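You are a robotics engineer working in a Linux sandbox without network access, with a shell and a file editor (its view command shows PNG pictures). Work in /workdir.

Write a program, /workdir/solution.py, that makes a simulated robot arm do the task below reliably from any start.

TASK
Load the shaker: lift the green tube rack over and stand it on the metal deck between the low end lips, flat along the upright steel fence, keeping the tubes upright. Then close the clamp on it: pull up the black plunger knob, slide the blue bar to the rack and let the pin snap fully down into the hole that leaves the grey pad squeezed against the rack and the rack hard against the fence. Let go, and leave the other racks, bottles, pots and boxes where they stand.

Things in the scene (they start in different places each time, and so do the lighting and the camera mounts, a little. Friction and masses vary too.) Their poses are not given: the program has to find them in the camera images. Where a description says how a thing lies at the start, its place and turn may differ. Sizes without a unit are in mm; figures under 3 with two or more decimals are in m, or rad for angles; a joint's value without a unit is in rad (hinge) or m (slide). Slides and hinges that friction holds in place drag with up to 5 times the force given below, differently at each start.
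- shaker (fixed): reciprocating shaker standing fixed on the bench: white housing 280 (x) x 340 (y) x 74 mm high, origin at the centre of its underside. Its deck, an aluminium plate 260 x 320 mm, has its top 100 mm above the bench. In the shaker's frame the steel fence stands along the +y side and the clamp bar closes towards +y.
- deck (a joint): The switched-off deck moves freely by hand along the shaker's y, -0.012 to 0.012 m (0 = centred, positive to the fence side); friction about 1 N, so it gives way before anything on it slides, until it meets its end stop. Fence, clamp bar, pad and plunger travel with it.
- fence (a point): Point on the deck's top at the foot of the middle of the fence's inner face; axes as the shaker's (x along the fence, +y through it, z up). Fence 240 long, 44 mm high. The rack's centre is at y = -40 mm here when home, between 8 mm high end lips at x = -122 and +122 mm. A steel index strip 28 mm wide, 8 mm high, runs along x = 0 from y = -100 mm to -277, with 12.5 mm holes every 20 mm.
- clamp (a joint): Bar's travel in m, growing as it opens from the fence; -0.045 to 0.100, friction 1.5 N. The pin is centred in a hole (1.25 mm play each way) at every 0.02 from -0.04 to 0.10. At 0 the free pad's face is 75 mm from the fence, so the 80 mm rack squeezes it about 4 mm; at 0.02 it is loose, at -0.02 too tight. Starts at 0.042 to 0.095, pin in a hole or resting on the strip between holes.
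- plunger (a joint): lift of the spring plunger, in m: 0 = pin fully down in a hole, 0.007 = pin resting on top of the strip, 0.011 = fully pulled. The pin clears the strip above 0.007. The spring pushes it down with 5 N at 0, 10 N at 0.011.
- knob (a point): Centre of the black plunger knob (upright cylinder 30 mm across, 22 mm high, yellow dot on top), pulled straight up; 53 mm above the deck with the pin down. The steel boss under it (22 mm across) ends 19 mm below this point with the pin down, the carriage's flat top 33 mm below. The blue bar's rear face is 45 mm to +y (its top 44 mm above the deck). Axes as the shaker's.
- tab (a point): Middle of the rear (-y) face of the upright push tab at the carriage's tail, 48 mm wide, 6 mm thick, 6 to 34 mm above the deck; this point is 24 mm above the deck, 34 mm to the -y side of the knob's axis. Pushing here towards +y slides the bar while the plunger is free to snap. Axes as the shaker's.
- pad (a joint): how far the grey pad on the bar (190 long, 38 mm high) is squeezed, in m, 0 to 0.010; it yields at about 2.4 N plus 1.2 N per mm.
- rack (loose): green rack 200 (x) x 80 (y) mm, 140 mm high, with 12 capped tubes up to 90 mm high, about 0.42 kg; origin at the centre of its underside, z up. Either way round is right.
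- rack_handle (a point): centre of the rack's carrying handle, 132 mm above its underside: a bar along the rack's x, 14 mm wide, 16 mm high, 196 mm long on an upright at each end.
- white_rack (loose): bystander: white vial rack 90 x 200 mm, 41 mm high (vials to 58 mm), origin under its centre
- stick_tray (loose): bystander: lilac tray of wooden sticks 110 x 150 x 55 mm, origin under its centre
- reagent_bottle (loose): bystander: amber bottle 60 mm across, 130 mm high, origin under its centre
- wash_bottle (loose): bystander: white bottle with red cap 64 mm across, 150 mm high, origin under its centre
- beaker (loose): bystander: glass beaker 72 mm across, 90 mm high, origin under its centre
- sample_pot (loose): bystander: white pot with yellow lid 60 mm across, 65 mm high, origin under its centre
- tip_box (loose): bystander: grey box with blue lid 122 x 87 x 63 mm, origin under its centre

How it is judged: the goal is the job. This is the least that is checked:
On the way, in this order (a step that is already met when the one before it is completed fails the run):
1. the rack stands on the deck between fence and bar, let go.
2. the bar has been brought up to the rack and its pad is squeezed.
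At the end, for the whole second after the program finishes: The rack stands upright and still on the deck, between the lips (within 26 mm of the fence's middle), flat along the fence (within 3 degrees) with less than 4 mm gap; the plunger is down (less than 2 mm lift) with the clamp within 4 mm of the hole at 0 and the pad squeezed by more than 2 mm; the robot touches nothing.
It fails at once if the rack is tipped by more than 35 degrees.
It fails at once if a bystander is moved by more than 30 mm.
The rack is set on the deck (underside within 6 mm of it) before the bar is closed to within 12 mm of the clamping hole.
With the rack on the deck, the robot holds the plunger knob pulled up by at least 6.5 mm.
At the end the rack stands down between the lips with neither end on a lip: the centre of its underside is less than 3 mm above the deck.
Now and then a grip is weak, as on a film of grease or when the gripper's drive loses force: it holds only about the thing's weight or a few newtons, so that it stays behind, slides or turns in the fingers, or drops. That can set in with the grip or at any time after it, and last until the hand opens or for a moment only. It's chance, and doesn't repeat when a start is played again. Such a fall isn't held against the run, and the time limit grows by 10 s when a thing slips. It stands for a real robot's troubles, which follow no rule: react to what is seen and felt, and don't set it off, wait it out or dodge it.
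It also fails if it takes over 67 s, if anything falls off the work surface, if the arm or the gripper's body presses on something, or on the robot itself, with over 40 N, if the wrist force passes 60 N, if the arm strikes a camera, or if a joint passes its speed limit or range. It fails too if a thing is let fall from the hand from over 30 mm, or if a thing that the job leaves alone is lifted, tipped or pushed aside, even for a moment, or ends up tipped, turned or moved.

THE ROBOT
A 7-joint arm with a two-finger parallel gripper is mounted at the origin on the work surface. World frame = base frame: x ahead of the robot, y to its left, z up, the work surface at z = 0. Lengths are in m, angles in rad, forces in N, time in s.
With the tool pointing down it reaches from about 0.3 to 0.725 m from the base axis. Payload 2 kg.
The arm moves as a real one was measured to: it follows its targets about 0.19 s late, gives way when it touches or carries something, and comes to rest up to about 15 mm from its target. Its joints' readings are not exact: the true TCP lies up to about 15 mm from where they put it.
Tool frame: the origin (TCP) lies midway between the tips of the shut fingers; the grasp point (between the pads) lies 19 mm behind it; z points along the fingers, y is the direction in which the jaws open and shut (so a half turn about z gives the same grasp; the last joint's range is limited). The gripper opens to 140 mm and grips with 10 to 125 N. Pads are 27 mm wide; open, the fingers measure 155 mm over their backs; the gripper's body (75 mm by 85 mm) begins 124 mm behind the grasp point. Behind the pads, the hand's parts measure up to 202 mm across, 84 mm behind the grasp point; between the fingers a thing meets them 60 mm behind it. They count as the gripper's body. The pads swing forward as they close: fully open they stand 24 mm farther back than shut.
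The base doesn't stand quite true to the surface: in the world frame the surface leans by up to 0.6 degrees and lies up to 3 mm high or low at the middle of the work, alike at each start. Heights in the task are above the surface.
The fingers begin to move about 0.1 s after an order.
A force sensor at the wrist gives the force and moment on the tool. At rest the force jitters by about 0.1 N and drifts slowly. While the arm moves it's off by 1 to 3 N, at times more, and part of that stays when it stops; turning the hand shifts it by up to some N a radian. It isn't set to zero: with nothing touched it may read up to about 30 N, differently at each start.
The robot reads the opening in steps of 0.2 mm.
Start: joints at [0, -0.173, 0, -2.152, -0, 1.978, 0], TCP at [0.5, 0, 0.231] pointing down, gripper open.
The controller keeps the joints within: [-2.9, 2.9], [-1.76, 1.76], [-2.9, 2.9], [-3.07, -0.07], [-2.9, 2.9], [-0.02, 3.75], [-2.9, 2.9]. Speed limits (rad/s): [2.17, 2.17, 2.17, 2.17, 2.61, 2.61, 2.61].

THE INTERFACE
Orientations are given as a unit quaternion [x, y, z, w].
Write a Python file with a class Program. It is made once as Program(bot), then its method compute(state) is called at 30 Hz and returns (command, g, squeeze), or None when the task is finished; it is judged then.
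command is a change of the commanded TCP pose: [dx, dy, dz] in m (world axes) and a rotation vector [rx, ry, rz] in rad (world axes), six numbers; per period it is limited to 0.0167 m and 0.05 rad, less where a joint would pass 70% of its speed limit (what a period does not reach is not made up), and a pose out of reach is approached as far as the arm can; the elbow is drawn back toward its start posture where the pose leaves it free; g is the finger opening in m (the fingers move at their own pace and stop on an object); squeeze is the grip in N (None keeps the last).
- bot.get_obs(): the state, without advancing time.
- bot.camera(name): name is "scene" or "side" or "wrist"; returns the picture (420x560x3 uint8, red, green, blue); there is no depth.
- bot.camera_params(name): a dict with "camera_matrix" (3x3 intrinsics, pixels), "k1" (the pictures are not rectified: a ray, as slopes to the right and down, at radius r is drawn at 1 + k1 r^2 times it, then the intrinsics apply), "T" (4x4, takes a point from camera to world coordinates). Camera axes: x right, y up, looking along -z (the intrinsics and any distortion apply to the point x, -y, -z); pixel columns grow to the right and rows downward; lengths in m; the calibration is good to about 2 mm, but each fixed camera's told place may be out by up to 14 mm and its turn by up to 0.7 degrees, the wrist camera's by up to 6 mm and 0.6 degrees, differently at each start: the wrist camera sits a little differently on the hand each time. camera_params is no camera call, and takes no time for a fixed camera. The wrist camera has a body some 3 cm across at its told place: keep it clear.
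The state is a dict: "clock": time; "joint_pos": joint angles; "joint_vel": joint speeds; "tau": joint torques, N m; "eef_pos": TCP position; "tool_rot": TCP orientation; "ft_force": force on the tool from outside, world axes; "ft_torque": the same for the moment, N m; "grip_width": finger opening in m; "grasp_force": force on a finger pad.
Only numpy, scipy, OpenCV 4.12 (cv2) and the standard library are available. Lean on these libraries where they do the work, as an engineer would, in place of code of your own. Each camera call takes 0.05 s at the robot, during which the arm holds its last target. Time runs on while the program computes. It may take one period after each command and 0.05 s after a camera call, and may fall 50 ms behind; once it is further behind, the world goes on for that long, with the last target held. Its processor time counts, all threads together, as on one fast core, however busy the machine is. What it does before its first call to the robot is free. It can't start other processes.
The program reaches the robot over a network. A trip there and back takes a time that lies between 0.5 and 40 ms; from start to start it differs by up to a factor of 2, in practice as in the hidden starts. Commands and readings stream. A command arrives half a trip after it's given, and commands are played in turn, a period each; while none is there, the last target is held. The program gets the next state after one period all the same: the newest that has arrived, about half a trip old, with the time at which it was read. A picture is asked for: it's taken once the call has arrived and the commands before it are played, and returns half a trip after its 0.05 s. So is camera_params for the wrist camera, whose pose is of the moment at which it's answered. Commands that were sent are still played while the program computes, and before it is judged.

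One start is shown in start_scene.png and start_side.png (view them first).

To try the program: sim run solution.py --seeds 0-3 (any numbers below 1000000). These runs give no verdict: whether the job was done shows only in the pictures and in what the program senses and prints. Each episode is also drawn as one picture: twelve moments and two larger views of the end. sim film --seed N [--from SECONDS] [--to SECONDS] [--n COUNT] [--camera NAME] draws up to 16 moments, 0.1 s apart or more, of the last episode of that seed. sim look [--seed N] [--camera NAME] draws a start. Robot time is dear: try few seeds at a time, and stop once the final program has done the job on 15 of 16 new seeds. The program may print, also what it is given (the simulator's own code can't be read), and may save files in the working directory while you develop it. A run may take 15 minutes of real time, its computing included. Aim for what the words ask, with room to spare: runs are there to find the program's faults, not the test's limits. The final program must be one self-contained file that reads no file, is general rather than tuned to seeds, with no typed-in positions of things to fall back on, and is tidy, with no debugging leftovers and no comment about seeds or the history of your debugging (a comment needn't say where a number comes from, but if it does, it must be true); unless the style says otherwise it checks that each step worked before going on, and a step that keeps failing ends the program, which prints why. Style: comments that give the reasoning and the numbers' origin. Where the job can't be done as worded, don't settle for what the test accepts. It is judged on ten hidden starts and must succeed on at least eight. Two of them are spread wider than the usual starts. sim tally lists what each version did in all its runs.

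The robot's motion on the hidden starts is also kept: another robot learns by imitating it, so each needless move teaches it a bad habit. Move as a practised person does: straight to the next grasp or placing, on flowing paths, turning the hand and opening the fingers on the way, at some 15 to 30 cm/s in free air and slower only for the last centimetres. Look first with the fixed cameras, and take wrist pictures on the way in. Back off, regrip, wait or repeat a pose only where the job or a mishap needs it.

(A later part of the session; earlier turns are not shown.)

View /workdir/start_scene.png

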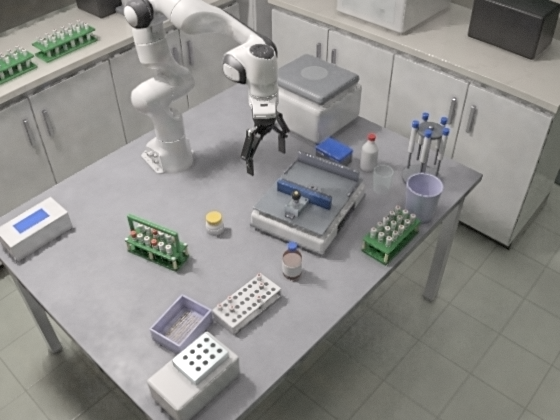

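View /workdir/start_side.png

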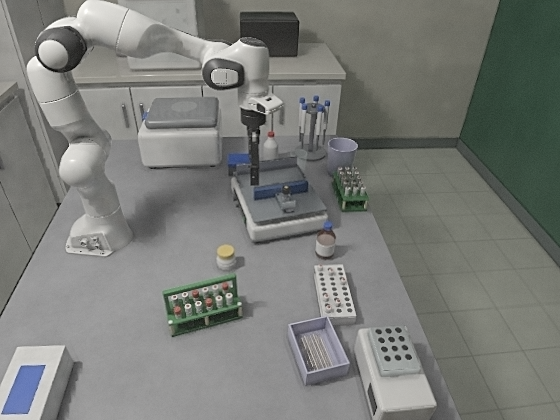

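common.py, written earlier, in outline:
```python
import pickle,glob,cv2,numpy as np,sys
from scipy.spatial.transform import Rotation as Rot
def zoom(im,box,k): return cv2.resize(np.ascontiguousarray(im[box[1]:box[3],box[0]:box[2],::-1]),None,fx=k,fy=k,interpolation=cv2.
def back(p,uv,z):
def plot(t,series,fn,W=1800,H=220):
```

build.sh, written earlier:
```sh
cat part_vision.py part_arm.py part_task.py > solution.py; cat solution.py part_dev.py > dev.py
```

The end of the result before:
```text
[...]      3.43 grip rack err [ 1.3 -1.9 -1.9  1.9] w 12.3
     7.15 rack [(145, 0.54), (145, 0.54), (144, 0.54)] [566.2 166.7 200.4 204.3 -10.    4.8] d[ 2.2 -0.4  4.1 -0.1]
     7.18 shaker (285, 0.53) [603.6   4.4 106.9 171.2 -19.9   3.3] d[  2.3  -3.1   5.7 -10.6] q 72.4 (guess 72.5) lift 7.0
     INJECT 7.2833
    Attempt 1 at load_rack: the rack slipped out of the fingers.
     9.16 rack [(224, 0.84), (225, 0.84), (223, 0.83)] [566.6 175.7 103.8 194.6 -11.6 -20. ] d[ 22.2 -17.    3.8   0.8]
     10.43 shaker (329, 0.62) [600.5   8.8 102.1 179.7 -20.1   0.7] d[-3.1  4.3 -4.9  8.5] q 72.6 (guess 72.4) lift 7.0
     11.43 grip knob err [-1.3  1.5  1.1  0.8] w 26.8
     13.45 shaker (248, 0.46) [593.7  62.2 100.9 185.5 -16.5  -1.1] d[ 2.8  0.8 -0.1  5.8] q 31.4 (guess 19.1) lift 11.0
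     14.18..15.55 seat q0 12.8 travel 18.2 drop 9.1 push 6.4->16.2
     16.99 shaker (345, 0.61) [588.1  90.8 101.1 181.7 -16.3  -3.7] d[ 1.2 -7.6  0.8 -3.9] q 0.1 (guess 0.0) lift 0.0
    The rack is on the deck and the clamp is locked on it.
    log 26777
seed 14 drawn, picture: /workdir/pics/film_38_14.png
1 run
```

```bash
cd /workdir; cat solution.py | sed -n '1,30p;255,470p'; awk 'length>100{print FILENAME": "FNR": "length}' solution.py
```

```bash
cd /workdir; cat part_task.py
```

```text
"""Load the tube rack onto the shaker and close the clamp on it.

The fixed cameras find the rack and the blue bar to a few centimetres. Wrist pictures taken on
the way in are matched to edge models of the parts, which places them relative to the hand, so
that most of the arm's own position error drops out. The contacts (rack on the deck, plunger at
its stop, pin in its hole) are found by force.

Poses are arrays [x, y, z, yaw] or [x, y, z, yaw, lean about x, lean about y], in m and rad.
"""
import copy
import itertools
from collections import deque
from functools import cached_property

import cv2
import numpy as np
from scipy.optimize import minimize
from scipy.spatial.transform import Rotation

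cv2.setNumThreads(1)  # the time of all threads is charged, so more of them gain nothing

MM = 0.001
PERIOD = 1 / 30

# Sizes from the task description.
DECK_HEIGHT = 100 * MM
HOME_Y = -40 * MM          # the rack's centre when it lies against the fence
PIN_ON_STRIP = 7 * MM      # plunger lift with the pin resting between holes
FULL_LIFT = 11 * MM
KNOB_DIAMETER = 30 * MM
        jacobian = np.column_stack([(miss(p + d) - r) / 1e-4 for d in np.eye(len(p)) * 1e-4])
        step = np.zeros(len(p))
        for _ in range(6):
            weighted = jacobian.T * weight / (1 + ((r + jacobian @ step) * 3 / reach) ** 2)
            step = np.linalg.solve(weighted @ jacobian + np.diag(prior),
                                   -weighted @ r - prior * (p - guess))
        p += step
    return p, weight * (np.abs(miss(p)) < 1)


def fit_outlines(view, mask, hull_model, z):
    """(misfit, pose) for each patch of a mask within the arm's reach, for a model standing at z.

    The misfit is 1 - overlap / union of the convex outlines of the patch and of the model.
    """
    fits = []
    for contour in cv2.findContours(mask, cv2.RETR_EXTERNAL, cv2.CHAIN_APPROX_SIMPLE)[0]:
        hull = cv2.convexHull(contour).astype(np.float32)
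        moments = cv2.moments(hull)
        area = moments["m00"]
        if area < 100:
            continue
        middle = np.array([moments["m10"], moments["m01"]]) / area
        x, y, _ = view.on_plane(middle, z + hull_model[:, 2].mean())
        if not 0.2 < np.hypot(x, y) < 0.85:
            continue

        def misfit(p):
            drawn = view.project(place(hull_model, [p[0], p[1], z, p[2]]))
            drawn = cv2.convexHull(drawn.astype(np.float32))
            shared = cv2.intersectConvexConvex(drawn, hull)[0]
            return 1 - shared / (cv2.contourArea(drawn) + area - shared)

        start = min(grid([x], [y], np.linspace(0, np.pi, 18, endpoint=False)), key=misfit)
        if misfit(start) < 0.65:
            simplex = start + np.vstack([np.zeros(3), np.diag([0.01, 0.01, 0.1])])
            fit = minimize(misfit, start, method="Nelder-Mead",
                           options={"initial_simplex": simplex, "xatol": 4e-3, "fatol": 5e-3})
            fits.append((fit.fun, np.array([fit.x[0], fit.x[1], z, fit.x[2]])))
    return fits


def find_coarsely(views, colour, level, bridge, hull_model, heights, worst):
    """Pose (yaw modulo a half turn) of a coloured thing in the fixed cameras, or None.

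    `bridge` (px) joins the parts of a patch that something stands in front of. Fits that agree
    between the cameras are averaged and preferred; one camera does if the other is blocked.
    """
    masks = [cv2.morphologyEx((view.excess(colour) > level).astype(np.uint8), cv2.MORPH_CLOSE,
                              np.ones(bridge, np.uint8)) for view in views]
    options = []
    for z in heights:
        first, second = (fit_outlines(v, m, hull_model, z) for v, m in zip(views, masks))
        options += [(misfit + 0.1, pose) for misfit, pose in first + second]
        for (misfit_a, a), (misfit_b, b) in itertools.product(first, second):
            apart = np.append(b[:3] - a[:3], wrap(b[3] - a[3], np.pi))
            # Each camera may be out by 14 mm plus 0.7 degrees at some 1.5 m.
            if np.linalg.norm(apart[:2]) < 70 * MM and abs(apart[3]) < 0.3:
                options.append(((misfit_a + misfit_b) / 2, a + apart / 2))
    misfit, pose = min(options, key=lambda option: option[0], default=(1, None))
    return pose if misfit < worst else None


def find_rack(views, heights):
    # The right rack fits to about 0.1, the green rack without a handle no better than 0.3.
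    pose = find_coarsely(views, "green", 0.065, (3, 3), RACK_HULL, heights, worst=0.28)
    if pose is None:
        raise Failed("the fixed cameras show no upright green rack with a handle")
    return pose


class Shaker:
    """Where the shaker's moving parts are: the carriage's pose, the clamp and the plunger.

    The plunger's lift is None where it is not known.
    """

    def __init__(self, carriage, clamp, lift=None):
        self.carriage, self.clamp, self.lift = np.array(carriage), clamp, lift
        self.yaw = carriage[3]
        self.rough = len(carriage) < 6  # only the wrist camera gives a lean
        self.ahead = rotation(carriage)[:, 1]  # the way the bar closes
        self.fence = np.append(place([0, clamp - HOLE_Y, 0], carriage), carriage[3:])

    def closed_by(self, travel):
        """The same shaker after the bar has slid this far on an unmoved deck."""
        carriage = np.append(self.carriage[:3] + travel * self.ahead, self.carriage[3:])
        return Shaker(carriage, self.clamp - travel)

    def holds(self, rack):
        """Whether a rack at this pose stands level on the deck, clear of lips and strip."""
        x, y, z = local(rack, self.fence)
        upright = rotation(rack)[:, 2] @ rotation(self.fence)[:, 2] > np.cos(0.08)
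        # An end would meet a lip at x = 22 mm, and a side the strip at y = -60 mm.
        return (abs(x) < 17 * MM and -55 * MM < y < -33 * MM and abs(z) < 12 * MM and upright
                and abs(wrap(rack[3] - self.yaw, np.pi)) < 0.05)


def find_shaker(views):
    """A rough Shaker from the blue bar; the clamp is taken as in the middle of its range."""
    bar = find_coarsely(views, "blue", 0.09, (7, 19), BAR_HULL, [DECK_HEIGHT], worst=0.42)
    if bar is None:
        raise Failed("the fixed cameras show no blue clamp bar")

    def brightness(carriage):
        around = grid(*[np.arange(-20, 21, 5)] * 2, (55,)) * MM
        return sum(np.percentile(sample(v.balanced[2], v.project(place(around, carriage))[None]), 15)
                   for v in views)

    # The bar looks the same both ways round: the black knob tells which side is its rear.
    ways = [np.append(bar[:3], wrap(bar[3] + turn)) for turn in (0, np.pi)]
    carriage = min((np.append(place([0, -BAR_Y, 0], way), way[3]) for way in ways), key=brightness)
    return Shaker(carriage, 68 * MM)


def measure_mount(view, position, axes):
    """By how much the wrist camera misplaces the open fingertips, in the tool frame."""
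    def model(shift):
        return (TIP_EDGES + shift) @ axes.T + position

    # Up to 6 mm, plus 0.6 degrees over the 0.2 m to the tips.
    shifts = grid(*[np.arange(-8, 9, 1.5)] * 2, (-4, 0, 4)) * MM
    scores = view.edge_scores(model(shifts[:, None, None]))
    shift, support = fit_edges(view, model, shifts[np.argmax(scores)], [5 * MM] * 3, (3, 2, 2))
    return shift if support.mean() > 0.4 else np.zeros(3)


def measure_rack(view, guess, reach, rises, leeway):
    """The rack's pose with lean from a wrist picture, or None.

    It is sought within `reach` around `guess`, at each of the `rises` above it, and is
    expected to lean by about `leeway` at most.
    """
    # The red dots fix the place; the green handle rules out being off by a row or a tube.
    red, green = (cv2.GaussianBlur(np.clip(view.excess(colour), 0, 0.2), (0, 0), 2)
                  for colour in ("red", "green"))
    across = np.arange(-reach, reach + MM, 3 * MM)
    shifts = grid(across, across, (0,))

    def best_start(rise, turn):
        pose = guess + [0, 0, rise, turn]
        score = sum(sample(plane, view.project(place(points, pose) + shifts[:, None])).sum(axis=1)
                    for plane, points in ((red, TUBES * MM), (green / 2, HANDLE_TOP)))
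        return score.max(), np.r_[pose[:3] + shifts[score.argmax()], pose[3], 0, 0]

    # Colour tells the height only roughly, so the best three starts are all fitted.
    starts = [best_start(rise, turn) for rise in rises for turn in np.arange(-0.12, 0.13, 0.04)]
    fits = [fit_edges(view, lambda p: place(RACK_EDGES, p), start,
                      [0.02, 0.02, 0.02, 0.1, leeway, leeway])
            for _, start in sorted(starts, key=lambda option: -option[0])[:3]]
    pose, support = max(fits, key=lambda fit: fit[1].mean())
    # A free rack has 0.7 or more of its samples on edges, one in the fingers over 0.5.
    return pose if support.mean() > 0.42 else None


def measure_shaker(view, guess, least=170):
    """A Shaker near `guess` from a wrist picture.

    None if fewer than `least` of the model's 500 or so samples lie on edges: a clear view gives
    over 300, one partly blocked by the rack and the fingers over 220.
    """
    lifts = (0, PIN_ON_STRIP) if guess.lift is None else (guess.lift,)
    _, _, stats, centres = cv2.connectedComponentsWithStats(
        (view.excess("yellow") > 0.12).astype(np.uint8))
    height = guess.carriage[2] + DOT_HEIGHT + np.mean(lifts)
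    off = np.linalg.norm(view.on_plane(centres, height)[:, :2] - guess.carriage[:2], axis=1)
    # The knob's dot shows about 13 mm across; the yellow lid of the sample pot is 60 mm.
    size = 2 * np.sqrt(stats[:, 4] / np.pi) * (view.origin[2] - height) / view.focal[0]
    dots = np.flatnonzero((size > 8 * MM) & (size < 20 * MM) & (off < 70 * MM))
    if not len(dots):
        return None
    dot = centres[dots[np.argmin(np.abs(size[dots] - 13 * MM) + off[dots] / 20)]]
    view = view.without_rack()

    if guess.rough:
        # The lean is the bench's, the joint readings' and the camera's together: about a degree.
        turns, lean, leeway = np.arange(-0.15, 0.151, 0.01), (0, 0), 0.015
        travels = np.arange(30, 102) * MM
    else:
        # The lean hardly changes within a run. The clamp may be up to 24 mm more open than
        # thought, because the deck can have moved in place of the bar.
        turns, lean, leeway = np.arange(-0.02, 0.021, 0.01), guess.carriage[4:], 0.003
        travels = guess.clamp + np.arange(-12, 32) * MM

    def deck(clamp):
        """The deck's edges in the carriage's frame, without those under carriage and pad."""
        shift = [0, clamp - HOLE_Y, 0]
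        y = STRIP_EDGES[:, 0, 1] + shift[1]
        return np.vstack([DECK_EDGES, STRIP_EDGES[(y < -38 * MM) | (y > 80 * MM)]]) + shift

    steady = np.vstack([CARRIAGE_EDGES, DECK_SIDES + [0, guess.clamp - HOLE_Y, 0]])[::2]

    def fit(lift, rises):
        # First the height and yaw, from edges that the clamp's travel does not shift ...
        spots = [view.on_plane(dot, guess.carriage[2] + rise + DOT_HEIGHT + lift) for rise in rises]
        poses = [np.r_[spot, guess.yaw + turn, lean] for spot in spots for turn in turns]
        poses = [np.append(place([0, 0, -DOT_HEIGHT - lift], p), p[3:]) for p in poses]
        pose = poses[np.argmax(view.edge_scores([place(steady, p) for p in poses]))]
        # ... then that travel, and last everything together.
        clamp = travels[np.argmax(view.edge_scores([place(deck(t), pose) for t in travels]))]
        edges = deck(clamp)

        def model(p):
            return place(np.vstack([edges + [0, p[6] - clamp, 0], CARRIAGE_EDGES,
                                    KNOB_EDGES + [0, 0, lift]]), p[:6])

        p, support = fit_edges(view, model, [*pose, clamp],
                               [0.01, 0.01, 0.005, 0.02, leeway, leeway, 0.005])
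        return support.sum(), Shaker(p[:6], p[6], lift)

    # The housing's rim runs close beside the deck's and can trap a fit some 5 mm too high,
    # so it is started from a low and from a high band.
    bands = np.array([(-9, -6, -3), (0, 3, 6)]) * MM
    support, shaker = max((fit(lift, rises) for lift in lifts for rises in bands),
                          key=lambda option: option[0])
    return shaker if support >= least else None
solution.py: 361: 101
```

```text


# ------------------------------------------------------------------------------------- task

ATTEMPTS = 4
SQUEEZE = 60  # N: over ten times the rack's weight, and ample for the plunger's 10 N spring

# The rack. Heights are the fingertips' above its underside.
RACK_WEIGHT = 4.1          # N
GRASP_HEIGHT = 108 * MM    # the handle (124 to 140) well up the pads, the tips 18 above the tubes
HOVER_HEIGHT = 200 * MM    # above the bottles (150) and the knob (171) on the way there
CARRY_CLEARANCE = 105 * MM  # over the deck: clears the knob (71) even if the rack slides 30 down
# Halfway between the fence and the end of the index strip, which leave 10 mm either way.
ENTRY_Y = -50 * MM

# The knob. Heights are the fingertips' above the deck.
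KNOB_OPENING = 52 * MM     # 11 mm of room on each side of the knob, 12 mm from the bar
KNOB_GRASP_HEIGHT = 43 * MM  # the knob spans 42 to 64 with the pin down; the tab ends at 34
KNOB_PULL = 14             # N: the spring's 10 N, and the rest keeps the plunger at its stop
# Well past the hole at 20 mm, and early enough for the pin to land before the hole at 0.
LOWER_PIN_AT = 13 * MM
# The bar's friction (up to 7.5 N), the pad at the hole (7.2 N) and the pin's drag need 18 N.
PUSH_LIMIT = 24


class Program:
    """The job as a generator that yields once per control period."""

    def __init__(self, bot):
        self.bot = bot
        self.state = self.arm = None
        self.forces = deque(maxlen=12)
        self.opening = 0.14
        self.gripped = None  # (name, width) of what is in the fingers
        self.wrist_params = self.mount = None
        self.rack = self.shaker = None
        self.steps = self.run()

    def compute(self, state):
        self.state = state
        self.forces.append(state["ft_force"])
        self.arm = self.arm or Arm(state)
        try:
            next(self.steps)
        except StopIteration:
            return None
        except Failed as why:
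            print(f"Giving up: {why}.")
            return None
        return self.arm.command(self.state), self.opening, SQUEEZE

    def run(self):
        self.survey()
        yield from self.keep_trying(self.load_rack)
        yield from self.keep_trying(self.close_clamp)
        print("The rack is on the deck and the clamp is locked on it.")

    def keep_trying(self, step):
        for attempt in range(1, ATTEMPTS + 1):
            try:
                return (yield from step())
            except Failed as why:
                print(f"Attempt {attempt} at {step.__name__}: {why}.")
                yield from self.back_off()
        raise Failed(f"{step.__name__} failed {ATTEMPTS} times")

    # ---- sensing

    @property
    def hand(self):
        return hand_pose(tool_frame(self.state))

    @property
    def has_rack(self):
        return self.gripped is not None and self.gripped[0] == "rack"

    @property
    def carry_height(self):
        return self.shaker.fence[2] + CARRY_CLEARANCE + GRASP_HEIGHT

    def force(self, samples=3):
        """The wrist force, averaged. It has no true zero, so only its changes are used."""
        return np.mean(list(self.forces)[-samples:], axis=0)

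    def fixed_views(self):
        return [View(self.bot.camera(name), self.bot.camera_params(name))
                for name in ("scene", "side")]

    def wrist_view(self):
        """A wrist picture, and the tool frame at the instant it was taken.

        That instant lies 0.05 s before the first state after the call, so the frame is
        interpolated between the states around the call and the arm need not stand still.
        """
        before = self.bot.get_obs()
        image = self.bot.camera("wrist")
        self.state = after = self.bot.get_obs()
        share = 1 - 0.05 / max(after["clock"] - before["clock"], 0.05)
        first, last = tool_frame(before), tool_frame(after)
        tool = first + share * (last - first)
        tool[:3, :3] = Rotation.from_matrix(tool[:3, :3]).as_matrix()
        return View(image, self.wrist_params, tool @ self.mount), tool

    def survey(self):
        """Find the rack and the shaker, and calibrate the wrist camera on the open fingers."""
        views = self.fixed_views()
        self.rack, self.shaker = find_rack(views, heights=[0]), find_shaker(views)
        self.wrist_params = self.bot.camera_params("wrist")
        self.mount = np.linalg.inv(tool_frame(self.bot.get_obs())) @ self.wrist_params["T"]
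        view, tool = self.wrist_view()
        self.mount[:3, 3] -= measure_mount(view, tool[:3, 3], tool[:3, :3])
        self.refine_shaker(View(view.image, self.wrist_params, tool @ self.mount))

    def refine_shaker(self, view):
        """Replace the rough pose if this picture shows the shaker clearly."""
        self.shaker = measure_shaker(view, self.shaker, least=280) or self.shaker

    def look_at_shaker(self, view):
        shaker = measure_shaker(view, self.shaker)
        if shaker is None:
            raise Failed("the wrist camera does not show the clamp")
        self.shaker = shaker
        return shaker

    # ---- small actions

    def wait(self, seconds=PERIOD):
        """Let the planned moves go on, watching that the fingers do not fall shut."""
        for _ in range(round(seconds / PERIOD)):
            yield
            if self.gripped and self.state["grip_width"] < 0.55 * self.gripped[1]:
                name = self.gripped[0]
                self.drop_load()
                raise Failed(f"the {name} slipped out of the fingers")

    def wait_until(self, condition, seconds, complaint):
        for _ in range(round(seconds / PERIOD)):
            if condition():
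                return
            yield from self.wait()
        raise Failed(complaint)

    def hand_yaw(self, yaw, position, *near):
        """Of the equal grasps a half turn apart, the one with the least turning to and from."""
        bearing = np.arctan2(position[1], position[0])
        # The last joint takes up the difference from the base joint's angle; it ends at 2.9.
        options = [a for a in wrap(yaw, np.pi) + np.pi * np.arange(-1, 2) if abs(a - bearing) < 2.5]
        return min(options, key=lambda a: sum(abs(a - b) for b in (self.arm.goal[3], *near)))

    def line_up(self, goal):
        """Correct the sideways error, and let a large one shrink before going on down."""
        error = np.linalg.norm(goal[:2] - self.arm.goal[:2]) + 0.1 * abs(goal[3] - self.arm.goal[3])
        seconds = self.arm.move_to(np.r_[goal[:2], self.arm.goal[2], goal[3]], speed=0.1)
        yield from self.wait(seconds * np.clip(error / (50 * MM) - 0.3, 0, 1))

    def grip(self, name, width, goal):
        """Descend to `goal` and close on a thing of this width; returns the force before."""
        yield from self.line_up(goal)
        self.opening = min(self.opening, width + 40 * MM)
        seconds = self.arm.move_to(goal, speed=0.12, least=0.6)
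        yield from self.wait(seconds)
        # The fingers take 0.2 s to arrive, in which the hand covers the last millimetres.
        yield from self.wait_until(lambda: np.linalg.norm((self.hand - goal)[:3]) < 7 * MM, 1.5,
                                   f"the hand did not get down to the {name}")
        self.opening = 0
        yield from self.wait(0.1)
        free = self.force(4)
        yield from self.wait_until(lambda: self.state["grasp_force"] > SQUEEZE / 2, 0.7,
                                   f"the fingers got no firm hold of the {name}")
        # The pads' give makes a gripped thing read 2 to 4 mm narrower than it is.
        if not 0.55 * width < self.state["grip_width"] < width + 6 * MM:
            raise Failed(f"the fingers closed on something other than the {name}")
        self.gripped = name, width
        self.arm.trimmed[:] = 0
        return free

    def drop_load(self):
        if self.has_rack:
            self.arm.expect_load(-RACK_WEIGHT)
        self.gripped = None

    def let_go(self, unwind):
        """Take the strain off the soft arm for `unwind` s, lest it spring, and open the hand."""
        self.drop_load()
        self.arm.stop()
        self.arm.move_to(self.hand, least=0.25)
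        yield from self.wait(unwind)
        self.opening = max(self.opening, KNOB_OPENING)
        yield from self.wait_until(lambda: self.state["grip_width"] > KNOB_DIAMETER + 5 * MM, 1,
                                   "the fingers do not open")

    def back_off(self):
        """After a mishap: keep the rack if it is still held, else let go, and rise clear."""
        arm = self.arm
        arm.stop()
        if self.has_rack:
            goal = np.r_[arm.goal[:2], self.carry_height, arm.goal[3]]
        else:
            if self.gripped:
                yield from self.let_go(unwind=0.3)
            self.opening = max(self.opening, KNOB_OPENING)
            # Out of a contact the target lies beyond the hand and must come back to it.
            goal = (arm.goal if arm.trimmed.all() else self.hand).copy()
            goal[2] = max(arm.goal[2], min(self.hand[2] + 60 * MM, self.carry_height))
        for _ in range(round((arm.move_to(goal) + Arm.LAG) / PERIOD)):
            yield
        arm.trimmed[:] = 1

    # ---- the rack

    def load_rack(self):
        if not self.has_rack:
            rack = yield from self.go_to_rack()
            if self.shaker.holds(rack):  # it slipped at the last moment and landed in place
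                return
            yield from self.lift_rack(rack)
        hand_over = yield from self.carry_rack()
        yield from self.set_rack_down(hand_over)

    def go_to_rack(self):
        """Fly in over the rack and return its pose, measured on the way down."""
        arm, rough, self.rack = self.arm, self.rack, None
        rises, leeway = (0, 5 * MM), 0.02
        if rough is None:
            # After a slip it may stand on the bench, on the deck, or askew on the clamp.
            rough = find_rack(self.fixed_views(), heights=np.array([0, 50, 100, 130]) * MM)
            rises, leeway = np.arange(-20, 21, 10) * MM, 0.1
        hover = np.append(rough[:3] + UP * HOVER_HEIGHT,
                          self.hand_yaw(rough[3], rough, wrap(self.shaker.yaw, np.pi)))
        if hover[2] > arm.goal[2]:
            yield from self.wait(0.6 * arm.move_by(UP * (hover[2] - arm.goal[2])))
        self.opening = 70 * MM  # room for the fixed cameras' error, and a view of all the tubes
        yield from self.wait(arm.move_to(hover) - 0.45)
        arm.move_by(-UP * 45 * MM, least=0.9)  # to 15 mm above the handle
        yield from self.wait(0.45)
        view, _ = self.wrist_view()
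        rack = measure_rack(view, np.append(rough[:3], hover[3]), 48 * MM, rises, leeway)
        if rack is None:
            raise Failed("the wrist camera does not show the rack")
        return rack

    def lift_rack(self, rack):
        arm = self.arm
        handle = place([0, 0, HANDLE_HEIGHT], rack)
        grasp = np.append(handle - UP * (HANDLE_HEIGHT - GRASP_HEIGHT), rack[3])
        yield from self.grip("rack", HANDLE_WIDTH, grasp)
        arm.expect_load(RACK_WEIGHT)
        seconds = arm.move_by(UP * (self.carry_height - arm.goal[2]), speed=0.19, least=0.7)
        # Straight up at first: by the time it has drifted 10 mm it is above the bottles.
        for _ in range(round(0.55 * seconds / PERIOD)):
            yield from self.wait()
            if self.state["grasp_force"] < SQUEEZE / 2:
                # Better to put it back now than to lose it over the other things.
                arm.stop()
                yield from self.wait(arm.move_to(grasp, speed=0.12) + Arm.LAG)
                yield from self.let_go(unwind=0)
                raise Failed("the grip on the rack went weak")
        arm.trimmed[:] = 1

    def carry_rack(self):
        """Carry the rack over its bay, where one picture shows both it and the shaker.

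        Returns a function that gives the hand's pose for the rack at (y, z) in the fence's frame.
        """
        arm = self.arm

        def head_for_bay():
            x, y, _ = bay = place([0, ENTRY_Y, 0], self.shaker.fence)
            yaw = self.hand_yaw(self.shaker.yaw, bay)
            return arm.move_to([x, y, self.carry_height, yaw], speed=0.19)

        seconds = head_for_bay()
        if self.shaker.rough and seconds > 1.5:
            # The fingers hid the knob at the start: look while still short of the deck.
            yield from self.wait(0.6 * seconds)
            self.refine_shaker(self.wrist_view()[0])
            seconds = max(0.4 * seconds, head_for_bay())
        yield from self.wait(seconds - 0.45)
        arm.move_by(-UP * 35 * MM, least=0.9)  # the underside stays 26 mm above fence and bar
        yield from self.wait(0.4)

        view, tool = self.wrist_view()
        hand = hand_pose(tool)
        # A weak grip may have let it slide down the pads or swing.
        rack = measure_rack(view, np.append(hand[:3] - UP * GRASP_HEIGHT, hand[3]), 15 * MM,
                            rises=np.arange(-32, 5, 4) * MM, leeway=0.1)
        if rack is None:
            raise Failed("the wrist camera does not show the rack in the hand")
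        yield from self.wait()
        fence = self.look_at_shaker(view).fence
        in_hand = DOWN.apply((rack[:3] - hand[:3]) @ tool[:3, :3])
        yaw = hand[3] + wrap(fence[3] - rack[3], np.pi)

        def hand_over(y, z):
            underside = place([0, y, 0], fence) + UP * z
            return np.append(place(-in_hand, np.append(underside, yaw)), yaw)

        return hand_over

    def set_rack_down(self, hand_over):
        arm = self.arm
        yield from self.line_up(hand_over(ENTRY_Y, 0))
        seconds = arm.move_to(hand_over(ENTRY_Y, 16 * MM), least=0.8)
        yield from self.wait(0.5 * seconds)
        # Now below the fence's top: ease over to it. A touch only shifts the free deck.
        arm.move_to(hand_over(HOME_Y - MM, 16 * MM), least=0.5)
        yield from self.wait(0.25 * seconds)

        # On down at 30 mm/s until the deck bears most of the weight.
        hanging = self.force(12)[2]
        arm.trimmed[1:3] = 0
        for _ in range(round(2 / PERIOD)):
            arm.nudge(-UP * 0.03 * PERIOD)
            yield from self.wait()
            if not arm.moves and self.force()[2] - hanging > 0.75 * RACK_WEIGHT:
                break
        view, tool = self.wrist_view()
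        home = np.append(place([0, HOME_Y, 0], self.shaker.fence), hand_pose(tool)[3])
        rack = measure_rack(view, home, 15 * MM, rises=np.arange(-8, 17, 4) * MM, leeway=0.05)
        if rack is None or not self.shaker.holds(rack):
            raise Failed("the rack did not come down flat between the lips")
        yield from self.let_go(unwind=0)

        # The tips must rise 32 mm to clear the handle before they travel sideways.
        arm.move_by(UP * 55 * MM, least=0.5)
        yield from self.wait(0.35)
        arm.trimmed[:] = 1

    # ---- the clamp

    def close_clamp(self):
        shaker = yield from self.go_to_knob()
        if self.is_locked(shaker):  # the pin found its hole as the knob slipped
            return
        tips = place([0, 0, KNOB_GRASP_HEIGHT + shaker.lift], shaker.carriage)
        free = yield from self.grip("knob", KNOB_DIAMETER, np.append(tips, self.arm.goal[3]))
        yield from self.pull_knob(free)
        yield from self.slide_bar(free)
        yield from self.seat_pin(free)
        yield from self.let_go(unwind=0.3)

        seconds = self.arm.move_by(UP * 70 * MM, least=0.6)
        yield from self.wait(seconds + Arm.LAG)
        self.arm.trimmed[:] = 1
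        shaker = self.look_at_shaker(self.wrist_view()[0])
        if not self.is_locked(shaker):
            raise Failed(f"the clamp stands at {shaker.clamp / MM:.0f} mm "
                         f"with the plunger {shaker.lift / MM:.0f} mm up")

    @staticmethod
    def is_locked(shaker):
        return abs(shaker.clamp) < 4 * MM and shaker.lift == 0

    def go_to_knob(self):
        """Arc over the tubes to the knob, and return the shaker as measured on the way down.

        The jaws stay along the slide, as for the rack: no turn is needed, and a pad pushes the
        knob squarely.
        """
        arm, carriage = self.arm, self.shaker.carriage
        yaw = self.hand_yaw(carriage[3], carriage)
        self.opening = KNOB_OPENING
        seconds = arm.move_to(np.r_[carriage[:2], arm.goal[2], yaw], speed=0.18)
        yield from self.wait(0.55 * seconds)  # by then the fingers are past the tubes
        arm.move_to(np.append(carriage[:3] + UP * 90 * MM, yaw), least=0.8)
        yield from self.wait(0.45 * seconds + 0.1)
        return self.look_at_shaker(self.wrist_view()[0])

    def hold_knob(self, free, pull, speed):
        """One period of moving the bar on at `speed` while pulling up with `pull` newtons.

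        Returns the pull and the push as felt. The arm is soft enough to set a force by moving
        its target; 2 per second is as fast as its lag allows.
        """
        load = free - self.force()
        if not self.arm.moves:
            self.arm.nudge(UP * np.clip(pull - load[2], -8, 8) / STIFFNESS * 2 * PERIOD)
        self.arm.nudge(self.shaker.ahead * speed * PERIOD)
        yield from self.wait()
        return load[2], load @ self.shaker.ahead

    def follow_bar(self):
        """Update the clamp's estimate from how far the hand on the knob has travelled."""
        travel = (self.hand[:3] - self.shaker.carriage[:3]) @ self.shaker.ahead
        self.shaker = self.shaker.closed_by(travel)

    def pull_knob(self, free):
        self.arm.move_by(UP * KNOB_PULL / STIFFNESS, least=0.35)
        for _ in range(round(2.5 / PERIOD)):
            pull, _ = yield from self.hold_knob(free, KNOB_PULL, 0)
            if pull > 10.5:  # the spring gives 8.2 N where the pin clears the strip
                return
        raise Failed("the knob did not come up")

    def slide_bar(self, free):
        """Slide the bar, pin raised, to between the last two holes."""
        if self.shaker.clamp < 2 * MM:  # only after an attempt that went past the hole
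            seconds = self.arm.move_by(-self.shaker.ahead * 25 * MM)
            yield from self.wait(seconds + Arm.LAG)
        speed, measured = 0, False
        for _ in range(round(6 / PERIOD)):
            self.follow_bar()
            # The deck may have slid in place of the bar. By now it has had the travel to reach
            # its stop, if it slides at all, so one picture settles the distance left.
            if not measured and self.shaker.clamp < 20 * MM:
                measured = True
                pulled = Shaker(self.shaker.carriage, self.shaker.clamp, FULL_LIFT)
                self.shaker = measure_shaker(self.wrist_view()[0], pulled) or self.shaker
                self.follow_bar()
            left = self.shaker.clamp - LOWER_PIN_AT
            if left < 0:
                return
            # Up to 80 mm/s, easing to 25 mm/s with the arm's lag allowed for.
            speed = min(speed + 0.3 * PERIOD, np.clip(4 * (left - speed * Arm.LAG), 0.025, 0.08))
            _, push = yield from self.hold_knob(free, KNOB_PULL, speed)
            if push > PUSH_LIMIT:
                break
        raise Failed("the bar stuck on its way to the rack")

    def seat_pin(self, free):
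        """Lower the pin onto the strip and push on until the spring snaps it into the hole.

        With no pull on the knob, the spring's 8 N drags the soft arm down with the pin, so the
        hand can stay on it. Squeezing the pad slows the hand to a quarter of the commanded
        speed, which gives the pin time to drop within its 2.5 mm of play.
        """
        top = self.hand[2]
        self.arm.move_by(-UP * KNOB_PULL / STIFFNESS, least=0.35)
        for tick in range(round(4 / PERIOD)):
            speed = 0.025 if tick * PERIOD < 0.6 else 0.035  # faster once the pin is down
            _, push = yield from self.hold_knob(free, 0, speed)
            self.follow_bar()
            # The hand sinks 4 mm to the strip and 11 mm into a hole. Without the snap, easing
            # off lets the pad push the pin back to the hole; the last picture tells either way.
            if top - self.hand[2] > 8.5 * MM or push > PUSH_LIMIT:
                break
        self.shaker = Shaker(self.shaker.carriage, clamp=0)
```

```bash
cd /workdir; cat > t10.py <<'E'
from common import *
np.set_printoptions(precision=1)
for f in sys.argv[1:]:
    log,pics=pickle.load(open('data/r_%s.pk'%f,'rb'))
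    i0=next(i for i,l in enumerate(log) if l['grasp_force']>30)
    U=np.array([l['eef_pos']+Rot.from_quat(l['tool_rot']).apply([0,0,.108]) for l in log[i0:i0+70]]);U-=U[0]
    r=log[i0]['eef_pos'][:2];r=r/np.linalg.norm(r);t=np.array([-r[1],r[0]])
    print(f,*[np.array([U[k,:2]@r,U[k,:2]@t])*1e3 for k in [np.argmax(U[:,2]>h) for h in (.01,.03,.06,.1,.135,.17)]])
E
python3 t10.py 8584 8586 8588 8594 12464 12465 12470 12468 13600 13603 13695; python3 - <<'E'
from common import *
ims=[]
for f in '8584 8588 12464 12465 12468 13600 13603 13695 13742'.split():
    log,pics=pickle.load(open('data/r_%s.pk'%f,'rb'));ims.append(pics[1][1][...,::-1])
cv2.imwrite('a.png',np.vstack([np.hstack(ims[i:i+3]) for i in (0,3,6)]))
E
```

View /workdir/a.png

```text
8584 [7.  0.7] [9.9 2.1] [11.3  3.4] [11.5  5.3] [9.9 8.3] [ 5.8 17.3]
8586 [4.1 2.8] [5.1 4.5] [6.1 6.3] [6.3 8.5] [ 4.7 10.9] [ 0.3 18.1]
8588 [4.1 2.1] [4.8 4.2] [5.6 6.5] [5.6 9.1] [ 3.9 11.2] [-0.7 17.5]
8594 [3.4 1.4] [4.5 2.9] [6.  4.6] [7.  6.8] [5.9 9.8] [ 1.8 18.4]
12464 [9.5 3.5] [11.7  5.4] [12.6  6.8] [12.1  7.9] [10.1  9.2] [ 5.7 14.1]
12465 [4.7 3.8] [6.2 7.1] [6.9 9.4] [ 6.9 10.6] [ 4.8 12.6] [ 0.5 18. ]
12470 [3.2 0.1] [4.7 0.7] [6.7 1.3] [8.5 2.1] [8.1 4.3] [ 6.1 11.2]
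12468 [4.7 1.8] [6.2 3.2] [8.1 4.7] [9.4 6.4] [8.8 8.5] [ 6.7 16. ]
13600 [4.4 1.6] [5.5 2.9] [6.6 4.5] [6.9 6.4] [5.3 9.2] [ 0.8 17.8]
13603 [8.8 2.7] [11.   4.5] [11.9  7. ] [11.4  8.2] [9.5 9.5] [ 5.  14.1]
13695 [5.1 1.8] [7.2 4.9] [8.3 6.7] [8.4 8.2] [6.7 9.6] [ 2.4 14.4]
```

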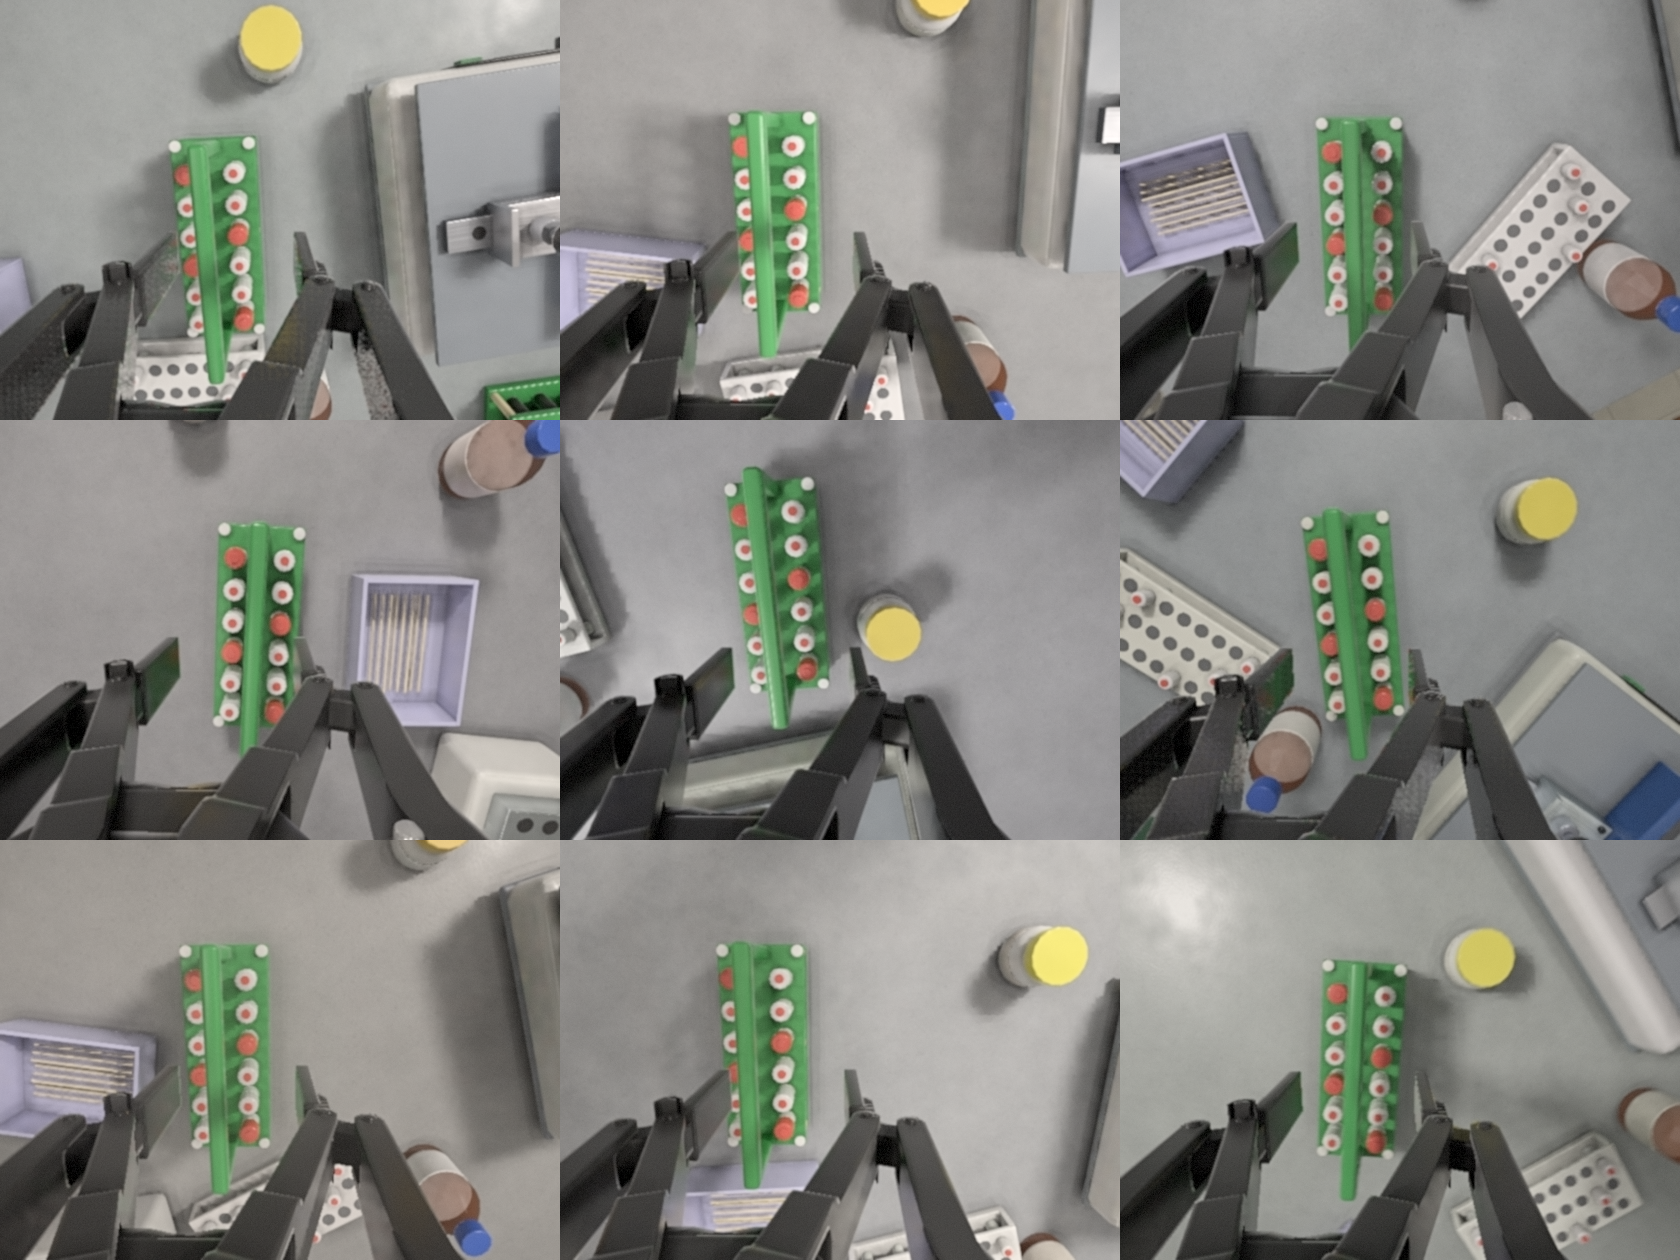

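```bash
cd /workdir; python3 - <<'E'
def rep(a,b):
    global s
    assert a in s,a
    s=s.replace(a,b)
s=open('part_task.py').read()
rep('''        # Straight up at first: by the time it has drifted 10 mm it is above the bottles.
''','''        # The joints' friction reverses as the arm starts to rise, which was logged to swing the
        # rack 5 to 12 mm outward, where its neighbours stand.
        arm.move_by(-7 * MM * np.append(grasp[:2], 0) / np.linalg.norm(grasp[:2]), least=0.3)
        # Only up at first: the carry joins in so late that the rack is above the bottles
        # before it has travelled a centimetre.
''')
rep("and the pin's drag need 18 N.","and the pin's drag come to some 18 N.")
rep('''# The bar's friction (up to 7.5 N), the pad at the hole (7.2 N) and''','''# N. The bar's friction (up to 7.5), the pad at the hole (7.2) and''')
rep("come to some 18 N.","come to some 18.")
rep('''    def is_locked(shaker):
''','''    def is_locked(shaker):
        # The pin is down only in a hole, and the next holes are 20 mm away.
''')
open('part_task.py','w').write(s)
s=open('part_vision.py').read()
rep('''        # The lean hardly changes within a run. The clamp may be up to 24 mm more open than
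        # thought, because the deck can have moved in place of the bar.
''','''        # The lean hardly changes within a run. The clamp may be more open than thought: the
        # deck can have moved 24 mm in place of the bar, and the hand can have slipped ahead.
''')
rep('np.arange(-12, 32) * MM','np.arange(-10, 44) * MM')
rep('-33 * MM and','-30 * MM and')
rep('has 0.7 or more of','has some 0.7 to 0.9 of')
rep('''        return sum(np.percentile(sample(v.balanced[2], v.project(place(around, carriage))[None]), 15)
                   for v in views)''','''        points = place(around, carriage)[None]
        return sum(np.percentile(sample(v.balanced[2], v.project(points)), 15) for v in views)''')
rep('''    bar = find_coarsely(views, "blue"''','''    # The bar fits to about 0.2, the other blue things no better than 0.38 in one camera alone.
    bar = find_coarsely(views, "blue"''')
open('part_vision.py','w').write(s)
E
sh build.sh; awk 'length>100' solution.py; sim run solution.py --seeds 100-107 | grep -v drawn
```

```text
seed 100: ran (16.98 s, 0.28 s of it while the program computed)
  peaks (forces smoothed over 0.04 s; joint_speed as a share of its limit): {'wrist_N': 15.21, 'joint_speed': 0.61}
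  printed:
    The rack is on the deck and the clamp is locked on it.
seed 101: ran (17.41 s, 0.27 s of it while the program computed)
  peaks (forces smoothed over 0.04 s; joint_speed as a share of its limit): {'wrist_N': 16.8, 'joint_speed': 0.56}
  printed:
    The rack is on the deck and the clamp is locked on it.
seed 102: ran (18.54 s, 0.3 s of it while the program computed)
  peaks (forces smoothed over 0.04 s; joint_speed as a share of its limit): {'wrist_N': 18.64, 'joint_speed': 0.47}
  printed:
    The rack is on the deck and the clamp is locked on it.
seed 103: ran (17.34 s, 0.28 s of it while the program computed)
  peaks (forces smoothed over 0.04 s; joint_speed as a share of its limit): {'wrist_N': 16.03, 'joint_speed': 0.58}
  printed:
    The rack is on the deck and the clamp is locked on it.
seed 104: ran (18.27 s, 0.23 s of it while the program computed)
  peaks (forces smoothed over 0.04 s; joint_speed as a share of its limit): {'wrist_N': 17.76, 'joint_speed': 0.29}
  printed:
    The rack is on the deck and the clamp is locked on it.
seed 105: ran (17.01 s, 0.3 s of it while the program computed)
  peaks (forces smoothed over 0.04 s; joint_speed as a share of its limit): {'wrist_N': 16.09, 'joint_speed': 0.28}
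  printed:
    The rack is on the deck and the clamp is locked on it.
seed 106: ran (17.3 s, 0.2 s of it while the program computed)
  peaks (forces smoothed over 0.04 s; joint_speed as a share of its limit): {'wrist_N': 18.25, 'joint_speed': 0.32}
  printed:
    The rack is on the deck and the clamp is locked on it.
seed 107: ran (18.46 s, 0.2 s of it while the program computed)
  peaks (forces smoothed over 0.04 s; joint_speed as a share of its limit): {'wrist_N': 15.8, 'joint_speed': 0.28}
  printed:
    The rack is on the deck and the clamp is locked on it.
8 run
```

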